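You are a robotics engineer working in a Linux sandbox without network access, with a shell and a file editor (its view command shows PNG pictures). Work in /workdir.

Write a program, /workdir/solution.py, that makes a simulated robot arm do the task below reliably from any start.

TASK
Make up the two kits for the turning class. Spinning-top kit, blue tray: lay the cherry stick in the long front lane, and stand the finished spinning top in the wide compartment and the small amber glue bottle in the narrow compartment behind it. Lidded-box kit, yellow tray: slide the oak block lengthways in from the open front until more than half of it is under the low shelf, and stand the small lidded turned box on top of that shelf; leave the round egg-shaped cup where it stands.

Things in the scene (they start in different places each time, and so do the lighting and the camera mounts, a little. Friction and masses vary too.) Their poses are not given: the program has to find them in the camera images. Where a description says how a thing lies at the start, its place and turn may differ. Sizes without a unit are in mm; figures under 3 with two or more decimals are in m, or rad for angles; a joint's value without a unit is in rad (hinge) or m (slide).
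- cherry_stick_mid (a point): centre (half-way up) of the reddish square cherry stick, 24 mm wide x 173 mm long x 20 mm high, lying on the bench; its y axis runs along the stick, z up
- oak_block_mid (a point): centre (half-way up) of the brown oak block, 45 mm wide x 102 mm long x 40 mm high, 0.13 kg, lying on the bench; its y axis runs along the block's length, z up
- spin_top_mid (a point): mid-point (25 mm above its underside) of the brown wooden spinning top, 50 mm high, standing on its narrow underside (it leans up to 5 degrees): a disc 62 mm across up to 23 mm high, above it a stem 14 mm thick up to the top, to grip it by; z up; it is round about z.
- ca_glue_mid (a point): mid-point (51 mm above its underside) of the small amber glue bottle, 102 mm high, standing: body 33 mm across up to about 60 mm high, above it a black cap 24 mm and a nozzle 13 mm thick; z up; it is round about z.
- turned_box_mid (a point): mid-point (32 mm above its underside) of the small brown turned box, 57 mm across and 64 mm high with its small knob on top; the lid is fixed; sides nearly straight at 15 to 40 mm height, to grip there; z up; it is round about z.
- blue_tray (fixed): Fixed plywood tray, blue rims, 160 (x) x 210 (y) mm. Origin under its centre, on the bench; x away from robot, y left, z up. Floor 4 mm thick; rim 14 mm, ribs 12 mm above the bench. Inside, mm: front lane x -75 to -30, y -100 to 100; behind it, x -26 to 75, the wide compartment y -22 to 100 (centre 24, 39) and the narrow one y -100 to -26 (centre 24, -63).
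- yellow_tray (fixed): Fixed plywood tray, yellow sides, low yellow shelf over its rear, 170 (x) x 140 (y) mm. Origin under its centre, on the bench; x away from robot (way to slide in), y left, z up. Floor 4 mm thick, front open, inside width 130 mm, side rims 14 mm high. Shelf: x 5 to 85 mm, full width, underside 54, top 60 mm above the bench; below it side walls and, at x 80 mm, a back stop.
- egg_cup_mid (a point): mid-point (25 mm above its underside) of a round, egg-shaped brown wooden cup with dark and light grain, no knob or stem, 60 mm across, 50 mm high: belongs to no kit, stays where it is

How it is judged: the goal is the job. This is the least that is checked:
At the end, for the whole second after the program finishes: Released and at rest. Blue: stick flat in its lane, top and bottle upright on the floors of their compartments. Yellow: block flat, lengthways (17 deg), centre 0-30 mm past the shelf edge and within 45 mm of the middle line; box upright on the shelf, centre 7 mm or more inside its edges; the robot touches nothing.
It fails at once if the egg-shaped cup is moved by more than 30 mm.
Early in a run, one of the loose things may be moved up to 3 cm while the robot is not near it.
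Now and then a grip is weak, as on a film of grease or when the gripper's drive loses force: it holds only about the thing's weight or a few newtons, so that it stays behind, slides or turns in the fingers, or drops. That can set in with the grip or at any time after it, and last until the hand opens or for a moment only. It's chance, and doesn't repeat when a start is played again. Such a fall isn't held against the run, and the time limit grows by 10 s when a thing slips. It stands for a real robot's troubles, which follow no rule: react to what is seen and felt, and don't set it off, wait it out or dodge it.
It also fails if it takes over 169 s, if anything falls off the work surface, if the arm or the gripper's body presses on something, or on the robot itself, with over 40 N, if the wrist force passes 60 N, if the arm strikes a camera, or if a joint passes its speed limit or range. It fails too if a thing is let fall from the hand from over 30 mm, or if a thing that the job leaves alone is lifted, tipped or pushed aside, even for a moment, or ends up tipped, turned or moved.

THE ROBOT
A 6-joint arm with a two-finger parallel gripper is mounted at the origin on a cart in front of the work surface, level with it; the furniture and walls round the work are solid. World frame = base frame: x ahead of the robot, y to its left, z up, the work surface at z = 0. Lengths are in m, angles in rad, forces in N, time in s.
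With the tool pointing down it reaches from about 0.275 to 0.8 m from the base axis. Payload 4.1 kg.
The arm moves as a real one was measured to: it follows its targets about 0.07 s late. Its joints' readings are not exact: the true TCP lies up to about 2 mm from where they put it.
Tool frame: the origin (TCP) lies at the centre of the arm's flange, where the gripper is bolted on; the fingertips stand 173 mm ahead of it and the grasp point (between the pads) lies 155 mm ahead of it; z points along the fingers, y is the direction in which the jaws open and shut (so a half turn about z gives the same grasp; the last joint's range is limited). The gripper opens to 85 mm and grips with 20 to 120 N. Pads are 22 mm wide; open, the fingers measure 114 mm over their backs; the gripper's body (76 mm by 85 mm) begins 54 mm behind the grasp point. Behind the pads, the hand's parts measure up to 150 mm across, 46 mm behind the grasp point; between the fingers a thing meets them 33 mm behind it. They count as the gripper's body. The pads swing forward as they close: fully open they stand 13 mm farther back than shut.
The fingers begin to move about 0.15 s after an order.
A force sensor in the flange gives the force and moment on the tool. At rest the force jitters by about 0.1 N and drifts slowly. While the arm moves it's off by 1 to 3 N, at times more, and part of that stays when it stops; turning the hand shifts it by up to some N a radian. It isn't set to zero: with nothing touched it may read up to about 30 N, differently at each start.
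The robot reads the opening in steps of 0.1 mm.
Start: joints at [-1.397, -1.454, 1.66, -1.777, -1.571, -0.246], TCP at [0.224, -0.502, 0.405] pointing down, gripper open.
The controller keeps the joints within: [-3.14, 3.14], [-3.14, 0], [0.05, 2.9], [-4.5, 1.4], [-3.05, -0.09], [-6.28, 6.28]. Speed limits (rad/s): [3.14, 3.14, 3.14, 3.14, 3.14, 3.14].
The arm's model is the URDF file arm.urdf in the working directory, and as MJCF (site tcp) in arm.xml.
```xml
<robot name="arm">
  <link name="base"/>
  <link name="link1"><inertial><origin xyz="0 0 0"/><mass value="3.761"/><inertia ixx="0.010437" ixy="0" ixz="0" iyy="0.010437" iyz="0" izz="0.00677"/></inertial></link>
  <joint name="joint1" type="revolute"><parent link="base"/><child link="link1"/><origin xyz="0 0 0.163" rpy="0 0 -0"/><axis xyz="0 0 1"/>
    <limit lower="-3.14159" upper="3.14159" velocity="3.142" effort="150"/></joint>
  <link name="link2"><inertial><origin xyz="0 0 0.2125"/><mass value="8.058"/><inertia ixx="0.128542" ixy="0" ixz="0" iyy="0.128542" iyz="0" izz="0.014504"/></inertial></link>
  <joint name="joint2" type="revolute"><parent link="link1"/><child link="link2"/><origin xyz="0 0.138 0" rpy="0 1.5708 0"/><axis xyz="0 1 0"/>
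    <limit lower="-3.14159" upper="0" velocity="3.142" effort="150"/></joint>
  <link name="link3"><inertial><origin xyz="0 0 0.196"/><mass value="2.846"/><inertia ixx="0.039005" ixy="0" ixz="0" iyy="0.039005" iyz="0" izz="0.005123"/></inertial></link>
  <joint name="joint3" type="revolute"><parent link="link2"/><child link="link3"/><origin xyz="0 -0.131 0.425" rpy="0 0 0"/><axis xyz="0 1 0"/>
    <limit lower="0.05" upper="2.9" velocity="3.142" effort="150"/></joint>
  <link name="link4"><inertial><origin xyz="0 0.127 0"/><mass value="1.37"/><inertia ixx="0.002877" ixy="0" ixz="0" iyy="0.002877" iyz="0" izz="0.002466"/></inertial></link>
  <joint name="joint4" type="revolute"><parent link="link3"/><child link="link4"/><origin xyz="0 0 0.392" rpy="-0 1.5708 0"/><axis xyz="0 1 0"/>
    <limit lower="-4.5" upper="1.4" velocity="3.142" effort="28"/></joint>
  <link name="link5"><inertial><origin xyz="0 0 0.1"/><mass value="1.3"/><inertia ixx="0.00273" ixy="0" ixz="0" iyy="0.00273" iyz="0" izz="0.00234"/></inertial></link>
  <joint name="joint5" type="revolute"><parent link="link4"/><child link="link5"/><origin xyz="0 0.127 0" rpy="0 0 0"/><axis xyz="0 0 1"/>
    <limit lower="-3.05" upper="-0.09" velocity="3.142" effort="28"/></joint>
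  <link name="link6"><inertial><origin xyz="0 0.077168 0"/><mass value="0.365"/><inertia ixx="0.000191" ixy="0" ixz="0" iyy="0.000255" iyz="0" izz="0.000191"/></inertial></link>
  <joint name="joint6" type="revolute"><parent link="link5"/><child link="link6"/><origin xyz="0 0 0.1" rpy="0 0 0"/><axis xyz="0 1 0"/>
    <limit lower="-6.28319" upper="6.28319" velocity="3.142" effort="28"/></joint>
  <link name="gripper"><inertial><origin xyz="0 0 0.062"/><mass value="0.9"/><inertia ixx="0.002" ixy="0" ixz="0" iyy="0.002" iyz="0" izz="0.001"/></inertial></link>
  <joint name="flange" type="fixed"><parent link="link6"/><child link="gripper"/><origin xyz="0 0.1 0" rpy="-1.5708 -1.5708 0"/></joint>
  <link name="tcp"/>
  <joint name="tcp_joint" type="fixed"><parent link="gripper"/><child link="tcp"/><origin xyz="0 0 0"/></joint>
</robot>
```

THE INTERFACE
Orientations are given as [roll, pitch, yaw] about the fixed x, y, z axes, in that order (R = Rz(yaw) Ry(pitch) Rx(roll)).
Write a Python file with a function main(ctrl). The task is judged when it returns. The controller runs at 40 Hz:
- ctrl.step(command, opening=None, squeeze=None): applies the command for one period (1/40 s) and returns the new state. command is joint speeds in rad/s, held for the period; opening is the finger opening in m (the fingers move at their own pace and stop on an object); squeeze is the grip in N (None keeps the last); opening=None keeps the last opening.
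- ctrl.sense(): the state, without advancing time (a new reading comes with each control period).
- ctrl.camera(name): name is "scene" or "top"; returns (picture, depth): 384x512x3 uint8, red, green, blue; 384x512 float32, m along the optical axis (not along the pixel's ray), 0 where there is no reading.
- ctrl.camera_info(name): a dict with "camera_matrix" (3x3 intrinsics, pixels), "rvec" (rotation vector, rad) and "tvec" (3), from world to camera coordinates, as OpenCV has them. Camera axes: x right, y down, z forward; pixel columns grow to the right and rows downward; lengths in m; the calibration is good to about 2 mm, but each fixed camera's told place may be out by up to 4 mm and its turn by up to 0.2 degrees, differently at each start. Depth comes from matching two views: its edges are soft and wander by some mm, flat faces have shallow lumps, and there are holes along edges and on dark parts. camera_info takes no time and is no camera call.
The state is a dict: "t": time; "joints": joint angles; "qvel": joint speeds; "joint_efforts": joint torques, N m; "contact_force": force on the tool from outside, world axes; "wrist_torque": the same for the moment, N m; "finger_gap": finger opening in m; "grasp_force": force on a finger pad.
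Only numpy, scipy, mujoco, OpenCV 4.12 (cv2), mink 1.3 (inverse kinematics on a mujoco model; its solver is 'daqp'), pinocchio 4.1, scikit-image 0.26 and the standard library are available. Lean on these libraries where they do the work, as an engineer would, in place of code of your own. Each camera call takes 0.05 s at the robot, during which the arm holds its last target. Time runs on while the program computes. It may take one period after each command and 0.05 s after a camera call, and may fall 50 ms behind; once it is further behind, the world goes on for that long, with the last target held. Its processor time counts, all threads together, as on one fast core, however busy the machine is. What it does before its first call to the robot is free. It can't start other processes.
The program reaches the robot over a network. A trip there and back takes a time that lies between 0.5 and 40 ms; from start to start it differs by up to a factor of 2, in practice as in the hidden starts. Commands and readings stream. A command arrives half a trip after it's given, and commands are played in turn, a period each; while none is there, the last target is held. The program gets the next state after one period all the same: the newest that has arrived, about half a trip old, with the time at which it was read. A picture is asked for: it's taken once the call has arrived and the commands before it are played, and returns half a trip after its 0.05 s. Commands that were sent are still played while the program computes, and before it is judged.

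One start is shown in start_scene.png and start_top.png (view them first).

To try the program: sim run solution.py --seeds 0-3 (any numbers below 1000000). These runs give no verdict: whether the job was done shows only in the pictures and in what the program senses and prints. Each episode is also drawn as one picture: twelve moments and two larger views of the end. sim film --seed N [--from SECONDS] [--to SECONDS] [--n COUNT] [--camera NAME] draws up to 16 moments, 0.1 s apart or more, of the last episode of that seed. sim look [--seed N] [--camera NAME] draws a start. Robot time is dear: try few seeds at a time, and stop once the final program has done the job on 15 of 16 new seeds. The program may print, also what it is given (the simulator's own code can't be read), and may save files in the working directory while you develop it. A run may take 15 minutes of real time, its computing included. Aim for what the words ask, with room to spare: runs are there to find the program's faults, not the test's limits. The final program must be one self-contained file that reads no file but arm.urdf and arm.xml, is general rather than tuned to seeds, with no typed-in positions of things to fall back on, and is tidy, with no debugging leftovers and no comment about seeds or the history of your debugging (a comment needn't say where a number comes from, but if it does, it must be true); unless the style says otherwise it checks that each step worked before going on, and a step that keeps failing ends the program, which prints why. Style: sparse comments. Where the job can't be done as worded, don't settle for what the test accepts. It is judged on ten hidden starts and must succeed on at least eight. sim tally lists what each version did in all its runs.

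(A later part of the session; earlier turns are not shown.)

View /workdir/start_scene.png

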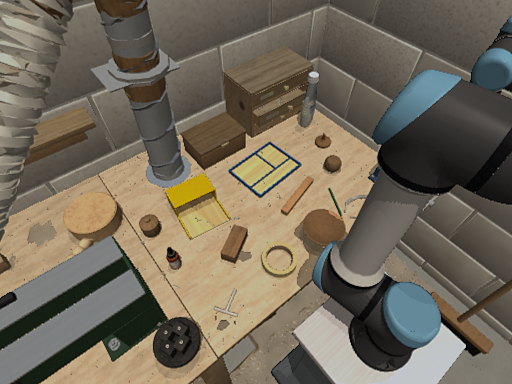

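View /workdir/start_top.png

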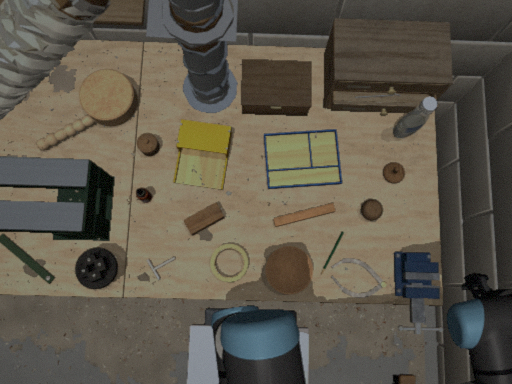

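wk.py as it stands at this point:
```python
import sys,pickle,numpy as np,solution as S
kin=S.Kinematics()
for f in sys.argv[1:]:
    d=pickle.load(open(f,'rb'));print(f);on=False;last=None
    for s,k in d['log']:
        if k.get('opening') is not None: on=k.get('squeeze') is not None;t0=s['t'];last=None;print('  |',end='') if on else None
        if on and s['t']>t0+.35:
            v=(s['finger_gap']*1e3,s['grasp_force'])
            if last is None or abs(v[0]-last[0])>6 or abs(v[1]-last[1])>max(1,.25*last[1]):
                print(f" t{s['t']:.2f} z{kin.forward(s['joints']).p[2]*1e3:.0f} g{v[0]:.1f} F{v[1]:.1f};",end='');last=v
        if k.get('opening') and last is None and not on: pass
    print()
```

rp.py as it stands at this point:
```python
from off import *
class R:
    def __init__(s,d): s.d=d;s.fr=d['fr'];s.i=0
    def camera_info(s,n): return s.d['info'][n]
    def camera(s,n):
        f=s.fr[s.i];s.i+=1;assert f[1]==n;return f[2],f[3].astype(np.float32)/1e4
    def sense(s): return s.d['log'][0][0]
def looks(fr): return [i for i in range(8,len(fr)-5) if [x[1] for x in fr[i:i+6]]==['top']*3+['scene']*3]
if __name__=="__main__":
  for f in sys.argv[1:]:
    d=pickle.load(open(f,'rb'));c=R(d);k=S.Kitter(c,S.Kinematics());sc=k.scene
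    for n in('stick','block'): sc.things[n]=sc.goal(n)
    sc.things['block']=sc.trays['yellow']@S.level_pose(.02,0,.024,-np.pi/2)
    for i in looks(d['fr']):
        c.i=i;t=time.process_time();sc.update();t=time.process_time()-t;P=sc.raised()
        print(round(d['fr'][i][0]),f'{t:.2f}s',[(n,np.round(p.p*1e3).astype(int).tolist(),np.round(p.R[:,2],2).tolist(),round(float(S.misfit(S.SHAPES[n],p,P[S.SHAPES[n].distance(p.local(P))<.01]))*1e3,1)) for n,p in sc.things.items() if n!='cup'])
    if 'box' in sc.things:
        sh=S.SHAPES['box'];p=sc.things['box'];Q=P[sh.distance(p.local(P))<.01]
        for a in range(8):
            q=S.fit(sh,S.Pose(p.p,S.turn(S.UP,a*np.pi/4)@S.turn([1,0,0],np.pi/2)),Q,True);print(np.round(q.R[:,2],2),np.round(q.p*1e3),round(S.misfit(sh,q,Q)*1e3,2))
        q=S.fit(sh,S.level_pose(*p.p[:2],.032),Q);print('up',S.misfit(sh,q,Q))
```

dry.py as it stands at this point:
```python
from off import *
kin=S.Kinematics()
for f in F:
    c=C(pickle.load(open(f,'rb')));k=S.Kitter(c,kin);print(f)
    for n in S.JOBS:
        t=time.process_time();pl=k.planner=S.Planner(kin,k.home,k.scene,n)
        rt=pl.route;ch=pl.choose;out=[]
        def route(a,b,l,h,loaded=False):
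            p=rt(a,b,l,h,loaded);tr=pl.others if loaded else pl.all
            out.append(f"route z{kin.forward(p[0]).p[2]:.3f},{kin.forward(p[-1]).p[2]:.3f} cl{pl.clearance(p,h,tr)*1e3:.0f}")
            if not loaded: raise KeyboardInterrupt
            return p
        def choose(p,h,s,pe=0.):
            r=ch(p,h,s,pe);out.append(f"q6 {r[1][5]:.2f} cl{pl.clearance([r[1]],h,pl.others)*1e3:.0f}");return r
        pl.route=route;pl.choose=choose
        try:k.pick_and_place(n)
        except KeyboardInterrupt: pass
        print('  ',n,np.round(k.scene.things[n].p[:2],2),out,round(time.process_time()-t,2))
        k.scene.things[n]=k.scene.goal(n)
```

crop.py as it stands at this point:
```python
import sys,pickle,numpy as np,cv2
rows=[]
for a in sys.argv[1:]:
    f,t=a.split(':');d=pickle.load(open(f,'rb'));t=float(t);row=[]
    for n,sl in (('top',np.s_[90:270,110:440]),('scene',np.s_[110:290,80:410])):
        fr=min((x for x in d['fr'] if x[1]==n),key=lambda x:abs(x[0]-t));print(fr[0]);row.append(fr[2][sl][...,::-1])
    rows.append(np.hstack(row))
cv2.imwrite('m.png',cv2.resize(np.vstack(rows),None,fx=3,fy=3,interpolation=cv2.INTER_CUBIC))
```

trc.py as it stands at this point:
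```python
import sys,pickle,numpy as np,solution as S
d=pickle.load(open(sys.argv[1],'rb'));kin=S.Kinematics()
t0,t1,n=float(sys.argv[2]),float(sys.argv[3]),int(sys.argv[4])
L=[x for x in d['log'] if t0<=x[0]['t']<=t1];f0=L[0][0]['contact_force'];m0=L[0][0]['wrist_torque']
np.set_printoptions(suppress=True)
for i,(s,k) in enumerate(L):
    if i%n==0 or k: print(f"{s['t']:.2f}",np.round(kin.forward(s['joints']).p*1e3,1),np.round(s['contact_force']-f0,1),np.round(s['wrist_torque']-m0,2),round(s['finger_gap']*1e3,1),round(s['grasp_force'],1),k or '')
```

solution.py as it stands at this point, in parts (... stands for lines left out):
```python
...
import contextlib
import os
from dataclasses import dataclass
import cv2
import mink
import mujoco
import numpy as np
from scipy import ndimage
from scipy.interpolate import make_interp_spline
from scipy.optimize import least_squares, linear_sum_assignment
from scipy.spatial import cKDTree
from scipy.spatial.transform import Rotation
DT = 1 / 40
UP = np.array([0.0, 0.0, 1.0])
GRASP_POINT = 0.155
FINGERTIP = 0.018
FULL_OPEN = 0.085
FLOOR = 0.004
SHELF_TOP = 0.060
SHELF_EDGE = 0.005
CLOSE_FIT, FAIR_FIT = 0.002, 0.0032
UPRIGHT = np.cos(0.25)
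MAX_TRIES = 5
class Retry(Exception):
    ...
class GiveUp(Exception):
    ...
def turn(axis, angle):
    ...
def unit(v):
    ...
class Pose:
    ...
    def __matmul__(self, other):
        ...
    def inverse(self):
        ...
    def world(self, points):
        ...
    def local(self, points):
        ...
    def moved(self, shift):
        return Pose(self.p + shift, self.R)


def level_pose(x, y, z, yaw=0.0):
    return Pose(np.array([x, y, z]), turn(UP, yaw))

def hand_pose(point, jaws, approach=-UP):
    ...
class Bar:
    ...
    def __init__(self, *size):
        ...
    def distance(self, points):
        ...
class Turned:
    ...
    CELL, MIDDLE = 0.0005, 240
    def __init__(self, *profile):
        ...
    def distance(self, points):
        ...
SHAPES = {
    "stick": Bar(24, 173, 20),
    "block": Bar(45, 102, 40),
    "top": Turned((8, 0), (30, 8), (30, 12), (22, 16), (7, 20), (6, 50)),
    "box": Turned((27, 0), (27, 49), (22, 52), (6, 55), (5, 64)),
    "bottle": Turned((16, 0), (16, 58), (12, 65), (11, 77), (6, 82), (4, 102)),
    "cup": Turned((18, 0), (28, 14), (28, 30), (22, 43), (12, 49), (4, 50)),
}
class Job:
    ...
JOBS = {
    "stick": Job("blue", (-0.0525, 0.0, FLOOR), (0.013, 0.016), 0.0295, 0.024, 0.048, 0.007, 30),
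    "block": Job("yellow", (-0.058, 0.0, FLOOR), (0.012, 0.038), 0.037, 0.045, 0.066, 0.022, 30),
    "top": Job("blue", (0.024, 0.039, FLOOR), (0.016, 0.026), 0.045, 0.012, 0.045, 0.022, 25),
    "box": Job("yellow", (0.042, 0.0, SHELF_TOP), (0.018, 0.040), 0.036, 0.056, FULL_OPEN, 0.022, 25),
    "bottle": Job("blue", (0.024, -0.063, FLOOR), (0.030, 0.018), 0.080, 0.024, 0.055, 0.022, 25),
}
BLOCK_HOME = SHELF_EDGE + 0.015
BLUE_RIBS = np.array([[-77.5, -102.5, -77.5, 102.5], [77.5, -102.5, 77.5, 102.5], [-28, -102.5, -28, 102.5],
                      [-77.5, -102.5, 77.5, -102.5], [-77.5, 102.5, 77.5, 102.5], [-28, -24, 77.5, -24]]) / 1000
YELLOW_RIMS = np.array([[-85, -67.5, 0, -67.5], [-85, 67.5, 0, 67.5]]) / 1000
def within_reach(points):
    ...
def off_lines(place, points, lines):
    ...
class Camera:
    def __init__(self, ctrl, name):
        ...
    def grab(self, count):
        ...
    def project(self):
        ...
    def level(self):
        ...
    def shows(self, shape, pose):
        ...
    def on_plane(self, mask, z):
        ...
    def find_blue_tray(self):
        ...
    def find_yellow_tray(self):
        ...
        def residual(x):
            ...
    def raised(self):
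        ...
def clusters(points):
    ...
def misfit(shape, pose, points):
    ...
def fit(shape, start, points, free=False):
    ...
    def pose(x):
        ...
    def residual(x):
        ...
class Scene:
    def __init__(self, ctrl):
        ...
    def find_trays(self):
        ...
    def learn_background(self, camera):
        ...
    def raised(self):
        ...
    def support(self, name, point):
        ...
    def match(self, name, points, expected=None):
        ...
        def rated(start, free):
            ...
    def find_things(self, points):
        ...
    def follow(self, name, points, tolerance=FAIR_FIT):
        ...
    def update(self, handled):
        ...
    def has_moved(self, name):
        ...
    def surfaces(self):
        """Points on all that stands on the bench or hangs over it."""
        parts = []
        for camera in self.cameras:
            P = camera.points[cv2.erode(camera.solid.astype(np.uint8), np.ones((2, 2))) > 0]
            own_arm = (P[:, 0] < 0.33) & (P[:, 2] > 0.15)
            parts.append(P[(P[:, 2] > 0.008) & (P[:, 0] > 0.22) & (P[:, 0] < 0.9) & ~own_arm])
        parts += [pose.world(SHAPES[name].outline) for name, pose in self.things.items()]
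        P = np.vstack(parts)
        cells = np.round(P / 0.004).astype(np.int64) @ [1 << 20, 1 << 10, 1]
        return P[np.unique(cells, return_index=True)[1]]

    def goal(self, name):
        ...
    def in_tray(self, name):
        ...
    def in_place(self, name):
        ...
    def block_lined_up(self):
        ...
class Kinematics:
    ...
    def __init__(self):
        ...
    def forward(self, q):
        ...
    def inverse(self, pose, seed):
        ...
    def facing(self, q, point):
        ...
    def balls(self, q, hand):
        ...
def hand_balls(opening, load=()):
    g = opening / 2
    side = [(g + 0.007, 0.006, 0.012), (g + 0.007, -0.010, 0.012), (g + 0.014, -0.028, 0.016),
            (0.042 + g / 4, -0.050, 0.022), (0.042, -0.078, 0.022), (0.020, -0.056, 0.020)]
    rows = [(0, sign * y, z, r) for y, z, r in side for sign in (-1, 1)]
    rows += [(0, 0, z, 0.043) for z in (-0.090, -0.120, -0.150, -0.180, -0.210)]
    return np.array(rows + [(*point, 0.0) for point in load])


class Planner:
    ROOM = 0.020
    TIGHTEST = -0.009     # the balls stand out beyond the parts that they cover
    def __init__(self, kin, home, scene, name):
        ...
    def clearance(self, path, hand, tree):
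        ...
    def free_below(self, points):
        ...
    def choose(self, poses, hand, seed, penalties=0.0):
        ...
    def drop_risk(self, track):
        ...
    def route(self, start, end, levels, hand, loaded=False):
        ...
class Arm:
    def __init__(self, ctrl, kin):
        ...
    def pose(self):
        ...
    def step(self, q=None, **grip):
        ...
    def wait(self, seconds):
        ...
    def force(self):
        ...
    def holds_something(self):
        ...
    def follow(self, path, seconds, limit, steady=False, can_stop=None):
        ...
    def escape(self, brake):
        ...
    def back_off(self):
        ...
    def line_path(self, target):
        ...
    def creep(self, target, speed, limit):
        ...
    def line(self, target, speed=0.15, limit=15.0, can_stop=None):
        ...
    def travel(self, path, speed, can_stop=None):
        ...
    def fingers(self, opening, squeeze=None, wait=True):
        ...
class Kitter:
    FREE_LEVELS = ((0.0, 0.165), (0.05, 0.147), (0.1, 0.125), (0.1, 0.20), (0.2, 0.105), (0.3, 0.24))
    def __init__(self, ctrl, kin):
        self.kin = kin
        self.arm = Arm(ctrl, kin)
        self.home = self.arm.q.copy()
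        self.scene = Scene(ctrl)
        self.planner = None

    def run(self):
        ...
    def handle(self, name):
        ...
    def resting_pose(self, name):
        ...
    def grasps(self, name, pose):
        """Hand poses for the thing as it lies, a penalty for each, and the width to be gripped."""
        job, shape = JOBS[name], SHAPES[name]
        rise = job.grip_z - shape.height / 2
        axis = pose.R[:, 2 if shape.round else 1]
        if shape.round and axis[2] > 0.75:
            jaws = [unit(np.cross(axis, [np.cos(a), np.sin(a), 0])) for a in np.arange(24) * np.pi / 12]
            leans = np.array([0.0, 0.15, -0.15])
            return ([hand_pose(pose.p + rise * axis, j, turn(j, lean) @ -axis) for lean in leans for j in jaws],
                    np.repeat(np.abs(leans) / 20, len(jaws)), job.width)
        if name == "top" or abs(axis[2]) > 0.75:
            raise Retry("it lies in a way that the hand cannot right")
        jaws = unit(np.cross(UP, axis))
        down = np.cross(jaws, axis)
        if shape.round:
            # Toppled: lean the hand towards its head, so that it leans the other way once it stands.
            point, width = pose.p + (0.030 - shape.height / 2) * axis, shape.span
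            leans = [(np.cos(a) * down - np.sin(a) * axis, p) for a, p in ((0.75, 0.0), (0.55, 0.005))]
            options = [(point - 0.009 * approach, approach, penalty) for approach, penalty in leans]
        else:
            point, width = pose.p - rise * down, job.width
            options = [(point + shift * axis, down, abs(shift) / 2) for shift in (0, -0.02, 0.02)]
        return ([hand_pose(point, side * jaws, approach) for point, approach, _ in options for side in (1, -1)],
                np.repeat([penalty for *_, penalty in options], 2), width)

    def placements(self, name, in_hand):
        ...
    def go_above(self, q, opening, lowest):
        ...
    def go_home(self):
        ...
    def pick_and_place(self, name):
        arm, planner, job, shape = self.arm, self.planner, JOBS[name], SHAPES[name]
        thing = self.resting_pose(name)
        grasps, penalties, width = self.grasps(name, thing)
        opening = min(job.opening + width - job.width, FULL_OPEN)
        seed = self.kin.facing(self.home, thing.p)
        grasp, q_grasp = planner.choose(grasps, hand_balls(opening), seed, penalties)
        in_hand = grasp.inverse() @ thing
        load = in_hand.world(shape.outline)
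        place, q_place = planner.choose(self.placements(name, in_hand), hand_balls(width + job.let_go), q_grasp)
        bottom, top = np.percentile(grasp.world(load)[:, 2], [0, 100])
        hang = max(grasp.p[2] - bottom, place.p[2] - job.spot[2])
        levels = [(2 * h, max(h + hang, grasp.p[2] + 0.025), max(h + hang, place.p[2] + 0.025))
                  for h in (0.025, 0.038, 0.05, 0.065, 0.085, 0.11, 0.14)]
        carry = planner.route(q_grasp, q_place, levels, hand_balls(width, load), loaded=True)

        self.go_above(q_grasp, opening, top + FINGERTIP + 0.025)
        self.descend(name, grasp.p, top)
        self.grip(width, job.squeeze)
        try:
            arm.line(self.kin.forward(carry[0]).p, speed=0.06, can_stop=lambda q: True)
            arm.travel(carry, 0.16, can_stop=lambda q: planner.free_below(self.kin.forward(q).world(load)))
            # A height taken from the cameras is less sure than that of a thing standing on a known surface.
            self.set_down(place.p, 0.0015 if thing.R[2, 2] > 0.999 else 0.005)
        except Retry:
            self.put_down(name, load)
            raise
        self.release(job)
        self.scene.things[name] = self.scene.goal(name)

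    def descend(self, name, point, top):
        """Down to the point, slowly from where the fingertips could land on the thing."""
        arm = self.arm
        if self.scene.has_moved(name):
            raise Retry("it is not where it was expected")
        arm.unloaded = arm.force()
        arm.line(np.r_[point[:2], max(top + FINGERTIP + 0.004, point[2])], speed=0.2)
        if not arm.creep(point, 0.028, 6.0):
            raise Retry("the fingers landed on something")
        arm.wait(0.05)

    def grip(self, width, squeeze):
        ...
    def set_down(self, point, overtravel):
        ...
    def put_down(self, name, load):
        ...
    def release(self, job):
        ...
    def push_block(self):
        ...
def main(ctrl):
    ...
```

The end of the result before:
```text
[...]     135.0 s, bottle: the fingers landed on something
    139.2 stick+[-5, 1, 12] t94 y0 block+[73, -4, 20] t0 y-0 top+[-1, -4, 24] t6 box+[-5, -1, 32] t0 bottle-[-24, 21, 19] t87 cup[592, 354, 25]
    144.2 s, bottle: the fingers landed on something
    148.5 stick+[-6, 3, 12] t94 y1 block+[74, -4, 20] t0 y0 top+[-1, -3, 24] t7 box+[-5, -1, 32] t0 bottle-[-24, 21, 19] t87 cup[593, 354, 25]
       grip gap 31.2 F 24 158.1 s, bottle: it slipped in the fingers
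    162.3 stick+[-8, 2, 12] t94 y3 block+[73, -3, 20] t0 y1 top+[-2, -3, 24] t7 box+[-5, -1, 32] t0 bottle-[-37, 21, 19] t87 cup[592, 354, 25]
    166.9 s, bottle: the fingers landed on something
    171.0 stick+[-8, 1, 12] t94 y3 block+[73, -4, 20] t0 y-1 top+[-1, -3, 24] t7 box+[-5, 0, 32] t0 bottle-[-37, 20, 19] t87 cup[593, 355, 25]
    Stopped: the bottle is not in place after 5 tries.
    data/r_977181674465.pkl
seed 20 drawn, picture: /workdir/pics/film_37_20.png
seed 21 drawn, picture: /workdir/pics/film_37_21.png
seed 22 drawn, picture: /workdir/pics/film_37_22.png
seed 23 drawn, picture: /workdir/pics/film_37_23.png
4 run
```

```bash
cd /workdir; python3 wk.py data/r_902610127116.pkl | tr '|' '\n' | sed -n '8,12p' | cut -c1-300; python3 - <<'E'
s=open('solution.py').read()
def rep(a,b):
    global s
    assert s.count(a)==1,(s.count(a),a)
    s=s.replace(a,b)
def between(a,b,new):
    global s
    i=s.index(a);j=s.index(b,i);s=s[:i]+new+s[j:]
rep('''        P = np.vstack(parts)
''','''        for tray, lines in (("blue", BLUE_RIBS), ("yellow", YELLOW_RIMS)):    # too thin for the depth pictures
            rims = np.linspace(lines[:, :2], lines[:, 2:], 50).reshape(-1, 2)
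            parts.append(self.trays[tray].world(np.column_stack([rims, np.full(len(rims), 0.014)])))
        P = np.vstack(parts)
''')
rep('''    rows += [(0, 0, z''','''    rows += [(x, sign * (g + 0.004), FINGERTIP - 0.005, 0.006) for x in (-0.007, 0.007) for sign in (-1, 1)]
    rows += [(0, 0, z''')
between("            point, width = pose.p + (0.030","        else:\n            point, width",'''            width = shape.span
            options = [(pose.p + (station - shape.height / 2) * axis - lift * down,
                        np.cos(lean) * down - np.sin(lean) * axis, lift / 3 + abs(lean - 0.75) / 60)
                       for lift in (0.007, 0.0145) for lean in (0.75, 0.55)
                       for station in ((0.033, 0.043, 0.023) if name == "bottle" else (0.031,))]
''')
rep("opening = min(job.opening + width - job.width, FULL_OPEN)","opening = job.opening if width == job.width else min(width + 0.018, FULL_OPEN)")
rep('''        seed = self.kin.facing(self.home, thing.p)
''','''        for failed in self.blocked:
            penalties = penalties + 0.01 * np.array([grasp.resembles(failed) for grasp in grasps])
        seed = self.kin.facing(self.home, thing.p)
''')
rep('''        self.descend(name, grasp.p, top)
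''','''        self.descend(name, grasp.p, top)
''')
rep('''            raise Retry("the fingers landed on something")''','''            self.blocked.append(Pose(point, arm.pose.R))
            raise Retry("the fingers landed on something")''')
rep('''        self.planner = None
''','''        self.planner = None
        self.blocked = []
''')
rep('''        return Pose(self.p + shift, self.R)
''','''        return Pose(self.p + shift, self.R)

    def resembles(self, other):
        """Nearly the same hand pose, a half turn of the jaws aside."""
        return np.linalg.norm(self.p - other.p) < 0.006 and np.abs(np.diag(self.R.T @ other.R)).min() > 0.99
''')
open('solution.py','w').write(s)
E
cat > rp2.py <<'E'
from rp import *
for f in sys.argv[1:]:
    d=pickle.load(open(f,'rb'));c=R(d);kin=S.Kinematics();k=S.Kitter(c,kin);sc=k.scene
    for n in('stick','top','box'): sc.things[n]=sc.goal(n)
    sc.things['block']=sc.trays['yellow']@S.level_pose(.02,0,.024,-np.pi/2)
    for i in looks(d['fr'])[-4::3]:
        c.i=i;sc.update('bottle');n='bottle';p=sc.in_tray(n);print(np.round(p.p*1e3),np.round(p.R[:,2],2))
        pl=S.Planner(kin,k.home,sc,n);g,pe,w=k.grasps(n,sc.things[n]);h=S.hand_balls(w+.018)
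        print([ (round(pl.clearance([pl.choose([x],h,k.home)[1]],h,pl.others)*1e3) if pl.__setattr__('TIGHTEST',-1) is None else 0) for x in g[::2]])
E
python3 rp2.py data/r_940906415925.pkl data/r_977181674465.pkl; python3 dry.py | grep -e stick -e block | cut -c1-130
```

```text
 t72.26 z36 g55.5 F26.5;  
 t85.17 z35 g55.1 F25.2; t85.52 z37 g55.4 F10.4; t85.54 z38 g55.5 F5.5; t85.57 z39 g54.8 F31.0;  
 t97.68 z35 g55.4 F25.4; t97.91 z36 g55.6 F14.6; t97.93 z36 g55.8 F10.9; t97.98 z37 g55.9 F7.4; t98.03 z39 g55.9 F4.7; t98.06 z40 g54.9 F29.2;  
 t109.63 z81 g23.1 F22.0;  
 t121.27 z81 g23.0 F22.5;  
[ -2. -42.  22.] [-0.14  0.99  0.03]
[-5, -4, -5, -5, -4, -4, 2, -1, 2, 1, -1, 2]
[ -3. -43.  22.] [-0.16  0.99  0.03]
[-5, -3, -4, -5, -4, -4, 2, 0, 2, 1, 0, 2]
[ -0. -42.  24.] [-0.02  1.    0.07]
[-3, -4, -3, -2, -4, -3, 3, 3, 4, 3, 3, 3]
[-13. -43.  24.] [-0.03  1.    0.07]
[-5, -2, 0, -6, -2, -1, -1, 1, 2, -2, 1, 2]
   stick [ 0.46 -0.18] ['q6 1.12 cl20', 'q6 1.00 cl2', 'route z0.067,0.067 cl20', 'route z0.250,0.165 cl20'] 0.08
   block [0.48 0.13] ['q6 1.37 cl20', 'q6 0.07 cl14', 'route z0.075,0.075 cl20', 'route z0.250,0.165 cl20'] 0.09
   stick [0.45 0.09] ['q6 1.51 cl20', 'q6 1.07 cl2', 'route z0.067,0.067 cl20', 'route z0.250,0.165 cl20'] 0.09
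   block [ 0.41 -0.1 ] ['q6 0.94 cl5', 'q6 0.21 cl16', 'route z0.122,0.122 cl20', 'route z0.250,0.165 cl20'] 0.25
   stick [0.43 0.09] ['q6 1.44 cl15', 'q6 1.70 cl2', 'route z0.067,0.067 cl20', 'route z0.250,0.165 cl20'] 0.09
   block [ 0.44 -0.18] ['q6 0.36 cl20', 'q6 -0.60 cl20', 'route z0.075,0.075 cl20', 'route z0.250,0.165 cl20'] 0.08
   stick [ 0.45 -0.11] ['q6 1.16 cl20', 'q6 1.78 cl2', 'route z0.094,0.094 cl20', 'route z0.250,0.165 cl20'] 0.31
   block [0.46 0.07] ['q6 0.82 cl20', 'q6 -0.21 cl15', 'route z0.075,0.075 cl20', 'route z0.250,0.165 cl20'] 0.15
   stick [ 0.47 -0.11] ['q6 1.34 cl20', 'q6 1.76 cl2', 'route z0.067,0.067 cl20', 'route z0.250,0.165 cl20'] 0.13
   block [0.43 0.06] ['q6 1.07 cl10', 'q6 -0.33 cl14', 'route z0.087,0.087 cl18', 'route z0.250,0.165 cl20'] 0.2
   stick [0.49 0.06] ['q6 1.52 cl20', 'q6 1.14 cl2', 'route z0.067,0.067 cl20', 'route z0.250,0.165 cl20'] 0.13
   block [ 0.44 -0.1 ] ['q6 1.02 cl20', 'q6 0.19 cl15', 'route z0.122,0.122 cl20', 'route z0.250,0.165 cl20'] 0.23
   stick [ 0.46 -0.11] ['q6 1.57 cl20', 'q6 1.58 cl2', 'route z0.067,0.067 cl20', 'route z0.250,0.165 cl20'] 0.13
   block [0.47 0.08] ['q6 1.48 cl20', 'q6 2.70 cl17', 'route z0.122,0.122 cl20', 'route z0.250,0.165 cl20'] 0.21
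   stick [0.43 0.11] ['q6 1.68 cl20', 'q6 1.32 cl2', 'route z0.067,0.067 cl20', 'route z0.250,0.165 cl20'] 0.09
   block [ 0.43 -0.17] ['q6 0.33 cl20', 'q6 -0.07 cl20', 'route z0.122,0.122 cl20', 'route z0.250,0.165 cl20'] 0.21
   stick [ 0.44 -0.13] ['q6 1.15 cl20', 'q6 1.66 cl2', 'route z0.067,0.067 cl20', 'route z0.250,0.165 cl20'] 0.12
   block [0.45 0.06] ['q6 1.61 cl20', 'q6 2.51 cl18', 'route z0.122,0.122 cl20', 'route z0.250,0.165 cl20'] 0.2
   stick [0.46 0.12] ['q6 1.95 cl20', 'q6 1.55 cl2', 'route z0.067,0.067 cl20', 'route z0.250,0.165 cl20'] 0.09
   block [ 0.42 -0.14] ['q6 0.85 cl19', 'q6 -0.42 cl17', 'route z0.075,0.075 cl20', 'route z0.250,0.165 cl20'] 0.09
   stick [ 0.48 -0.19] ['q6 1.33 cl20', 'q6 1.06 cl2', 'route z0.067,0.067 cl20', 'route z0.250,0.165 cl20'] 0.11
   block [0.47 0.05] ['q6 1.47 cl20', 'q6 2.97 cl15', 'route z0.075,0.075 cl20', 'route z0.250,0.165 cl20'] 0.09
   stick [ 0.43 -0.16] ['q6 0.99 cl20', 'q6 1.66 cl2', 'route z0.067,0.067 cl20', 'route z0.250,0.165 cl20'] 0.2
   block [0.42 0.02] ['q6 1.24 cl20', 'q6 2.75 cl19', 'route z0.122,0.122 cl20', 'route z0.250,0.165 cl20'] 0.22
```

```bash
cd /workdir; rm data/r_*; sed -e 's/^_left=.*/_left={"bottle":2,"box":0,"top":0,"stick":0,"block":0}/' -e 's/(.3+.45\*/(.62+.15*/' f1.py > f2.py; python3 mkdev.py f2.py; sim run dev.py --seeds 21,23,24 2>&1 | cut -c1-200
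```

```text
seed 21: ran (81.68 s, 3.08 s of it while the program computed)
  peaks (forces smoothed over 0.04 s; joint_speed as a share of its limit): {'wrist_N': 11.64, 'joint_speed': 0.55}
  printed:
    1.2 stick[492, 85, 10] block-[-92, 39, 16] t0 y-81 top[460, -394, 24] box[490, 298, 32] bottle[605, -388, 51] cup[628, 370, 25]
       grip gap 23.0 F 31    down dz 0.3 gap 23.0 F 31
    14.6 stick+[-1, 0, 10] t0 y0 block[417, -104, 20] top[460, -394, 25] box[512, 296, 32] bottle[605, -388, 51] cup[627, 370, 25]
       grip gap 44.4 F 31    down dz 0.4 gap 44.4 F 31
    33.9 stick+[0, 1, 10] t0 y0 block+[76, -4, 20] t0 y-1 top[460, -393, 25] box[512, 297, 32] bottle[605, -389, 51] cup[628, 370, 25]
       grip gap 10.9 F 24    down dz 0.2 gap 10.9 F 25
    49.6 stick+[0, 0, 10] t0 y-0 block+[77, -3, 20] t0 y-0 top+[-1, -3, 25] t2 box[512, 296, 32] bottle[605, -389, 51] cup[628, 370, 25]
       grip gap 55.5 F 26    down dz 0.4 gap 55.4 F 27
    65.6 stick+[0, 1, 10] t0 y-0 block+[77, -2, 20] t0 y2 top+[-1, -3, 25] t3 box+[-2, -3, 32] t0 bottle[606, -388, 51] cup[628, 370, 25]
       grip gap 24.1 F 22 INJECT bottle 73.9
    75.0 s, bottle: it slipped in the fingers
    77.8 stick+[0, -3, 10] t0 y-0 block+[76, -3, 20] t0 y1 top+[-1, -1, 24] t4 box+[-1, -3, 32] t0 bottle-[-18, 1, 15] t101 cup[628, 371, 25]
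    77.4 s, bottle: the hand has no room there
    78.4 stick+[0, -3, 10] t0 y-0 block+[77, -2, 20] t0 y1 top+[-1, -1, 24] t5 box+[-1, -3, 32] t0 bottle-[-19, 0, 15] t101 cup[628, 370, 25]
    78.1 s, bottle: the hand has no room there
    79.1 stick+[-1, -1, 10] t0 y-0 block+[76, -4, 20] t0 y-0 top+[-1, -2, 25] t3 box+[-1, -3, 32] t0 bottle-[-19, 0, 15] t101 cup[628, 370, 25]
    78.7 s, bottle: the hand has no room there
    79.7 stick+[0, 2, 10] t0 y-0 block+[77, -3, 20] t0 y-0 top+[0, -2, 24] t4 box+[-1, -2, 32] t0 bottle-[-18, 1, 15] t101 cup[628, 370, 25]
    79.4 s, bottle: the hand has no room there
    80.3 stick+[0, -2, 10] t0 y0 block+[76, -3, 20] t0 y-0 top+[-1, -2, 24] t3 box+[-1, -2, 32] t0 bottle-[-19, 0, 15] t101 cup[628, 370, 25]
    Stopped: the bottle is not in place after 5 tries.
    data/r_252036986203.pkl
seed 23: stopped at 20.25 s: the force at the wrist passed 60 N (20.25 s, 1.37 s of it while the program computed)
  peaks (forces smoothed over 0.04 s; joint_speed as a share of its limit): {'wrist_N': 61.91, 'joint_speed': 0.53}
  printed:
    1.6 stick[472, -131, 10] block[409, 98, 20] top[595, -279, 24] box[418, 227, 32] bottle[398, -350, 51] cup[593, 354, 25]
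       grip gap 23.0 F 31    down dz 0.3 gap 23.0 F 30
    15.5 stick+[-4, 0, 10] t0 y0 block[396, 89, 20] top[595, -279, 23] box[418, 226, 32] bottle[397, -350, 51] cup[593, 354, 25]
    data/r_148978816087.pkl
seed 24: ran (134.74 s, 4.18 s of it while the program computed)
  peaks (forces smoothed over 0.04 s; joint_speed as a share of its limit): {'wrist_N': 33.14, 'joint_speed': 0.57}
  printed:
    1.6 stick[408, 117, 10] block[446, -166, 20] top[413, -363, 25] box[402, 265, 32] bottle[628, 336, 51] cup[573, -316, 25]
    5.8 s, stick: the fingers landed on something
    10.0 stick[431, 113, 10] block[446, -166, 20] top[414, -361, 26] box[401, 266, 32] bottle[628, 336, 51] cup[573, -316, 25]
       grip gap 23.0 F 30    down dz 0.3 gap 23.0 F 30
    23.6 stick+[-3, 1, 10] t0 y-1 block[445, -166, 20] top[414, -362, 25] box[401, 265, 32] bottle[628, 336, 51] cup[574, -315, 25]
       grip gap 44.4 F 32    down dz 0.4 gap 44.4 F 32
    44.4 stick+[-4, 2, 10] t0 y-0 block+[72, 3, 20] t0 y1 top[414, -362, 25] box[402, 265, 32] bottle[627, 336, 51] cup[574, -315, 25]
       grip gap 10.9 F 24    down dz 0.1 gap 10.9 F 24
    58.1 stick+[-4, 3, 10] t0 y-0 block+[72, 0, 20] t0 y1 top+[3, 3, 26] t1 box[401, 265, 32] bottle[628, 336, 51] cup[574, -315, 25]
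       grip gap 55.5 F 25    down dz 0.5 gap 55.5 F 27
    75.0 stick+[-3, 1, 10] t0 y-0 block+[71, 4, 20] t0 y3 top+[2, 1, 25] t1 box+[-5, 1, 32] t0 bottle[627, 336, 51] cup[574, -316, 25]
       grip gap 23.9 F 22 INJECT bottle 85.1
    86.2 s, bottle: it slipped in the fingers
    89.1 stick+[-4, 1, 10] t0 y-0 block+[72, -1, 20] t0 y0 top+[-4, 1, 30] t14 box+[-5, 1, 32] t0 bottle-[-11, 88, 44] t48 cup[573, -315, 25]
       grip gap 31.8 F 24 INJECT bottle 97.0
    98.0 s, bottle: it slipped in the fingers
    100.7 stick+[-3, 1, 10] t0 y-1 block+[72, 2, 20] t0 y1 top+[0, 5, 25] t2 box+[-5, 0, 32] t0 bottle-[-5, 6, 43] t2 cup[573, -315, 25]
       grip gap 23.5 F 21    down dz 0.0 gap 23.4 F 22
    111.6 stick+[-3, 3, 10] t0 y-0 block+[72, 1, 20] t0 y1 top+[-1, 4, 26] t2 box+[-6, 1, 32] t0 bottle-[-2, 1, 43] t2 cup[574, -315, 25]
       grip gap 23.4 F 21    down dz 0.1 gap 23.2 F 21
    122.5 stick+[-3, 2, 10] t0 y-0 block+[71, 3, 20] t0 y3 top+[0, 5, 26] t2 box+[-5, 1, 32] t0 bottle-[-1, -1, 44] t3 cup[573, -315, 25]
       grip gap 23.5 F 21    down dz 0.1 gap 23.5 F 22
    133.3 stick+[-3, 0, 10] t0 y-1 block+[72, 0, 20] t0 y0 top+[0, 4, 25] t2 box+[-6, 0, 32] t0 bottle-[-3, 0, 42] t3 cup[574, -315, 25]
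    Stopped: the bottle is not in place after 5 tries.
    data/r_347848541223.pkl
seed 21 drawn, picture: /workdir/pics/film_40_21.png
seed 23 drawn, picture: /workdir/pics/film_40_23.png
seed 24 drawn, picture: /workdir/pics/film_40_24.png
3 run
```

```bash
cd /workdir; sim film --seed 23 --from 18.6 --to 20.3 --n 8; sim film --seed 23 --from 19.5 --to 20.3 --n 4 --camera top;  python3 crop.py data/r_252036986203.pkl:80 data/r_347848541223.pkl:133; python3 trc.py data/r_347848541223.pkl 4.8 6 2
```

View /workdir/pics/film_40_23.png

View /workdir/m.png

```text
picture: /workdir/pics/part_4_23.png
picture: /workdir/pics/part_5_23.png
80.0083
80.1833
133.0083
133.0667
4.80 [408.1 116.8 142.7] [0. 0. 0.] [0. 0. 0.] 48.0 0.0 
4.85 [408.1 116.8 131.6] [-0.3 -0.3  0.3] [-0.01  0.   -0.  ] 48.0 0.0 
4.90 [408.  116.8 118.8] [-0.2 -0.8 -3.3] [-0.    0.01 -0.01] 48.0 0.0 
4.95 [407.9 116.8 105. ] [ 1.8  0.2 -0.3] [ 0. -0.  0.] 48.0 0.0 
5.00 [407.8 116.8  91.2] [ 2.6  0.1 -0.8] [ 0. -0. -0.] 48.0 0.0 
5.05 [407.7 116.8  78. ] [ 0.4 -0.1 -0.9] [ 0.    0.01 -0.  ] 48.0 0.0 
5.10 [407.5 116.8  66.5] [-0.  -0.4 -1. ] [-0.01  0.01  0.  ] 48.0 0.0 
5.15 [407.4 116.8  57. ] [ 0.2 -0.8 -1.9] [-0.01  0.01  0.01] 48.0 0.0 
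5.20 [407.4 116.8  50. ] [ 0.8 -0.3 -2.2] [-0.01  0.    0.01] 48.0 0.0 
5.25 [407.3 116.8  45.4] [ 0.2  0.2 -2.4] [-0.01  0.01 -0.01] 48.0 0.0 
5.30 [407.3 116.8  42.9] [ 0.5  0.2 -2. ] [ 0.01  0.01 -0.01] 48.0 0.0 
5.35 [407.4 116.8  42. ] [ 1.1 -0.3 -1.9] [-0.01  0.02 -0.01] 48.0 0.0 
5.40 [407.5 116.8  41.5] [ 0.8 -1.1 -0.9] [-0. -0. -0.] 48.0 0.0 
5.45 [407.6 116.8  40.3] [ 0.1  0.4 -1.2] [-0.01  0.    0.  ] 48.0 0.0 
5.50 [407.6 116.8  39. ] [-0.1  0.1 -1.4] [-0.01  0.    0.  ] 48.0 0.0 
5.55 [407.6 116.8  37.6] [-0.3 -0.1 -1.4] [-0.01  0.01  0.  ] 48.0 0.0 
5.60 [407.7 116.8  36.2] [-1.6 -0.2 10.8] [0.15 0.05 0.02] 48.0 7.4 
5.65 [408.2 116.9  35.8] [-17.1   0.   40.3] [0.25 3.67 0.1 ] 48.0 20.9 
5.70 [408.1 116.9  36.4] [-5.4 -0.4 10.2] [0.04 1.31 0.03] 48.0 5.6 
5.75 [407.8 116.8  36.5] [-1.9 -0.9  2.2] [-0.03  0.47  0.01] 48.0 1.6 
5.80 [407.7 116.8  36.4] [-1.7 -0.6  3.1] [-0.02  0.51  0.01] 48.0 2.2 
5.85 [407.7 116.8  36.4] [-1.2 -0.4  1.4] [-0.02  0.35  0.  ] 48.0 1.4 
5.90 [407.6 116.8  36.7] [ 0.1  0.1 -1.5] [-0.01  0.01  0.  ] 48.0 0.0 
5.95 [407.6 116.8  37.8] [-0.2 -0.4 -1.4] [-0.02  0.01  0.  ] 48.0 0.0 
6.00 [407.6 116.8  40. ] [ 0.4 -0.6 -2.5] [-0.02  0.01 -0.01] 48.0 0.0
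```

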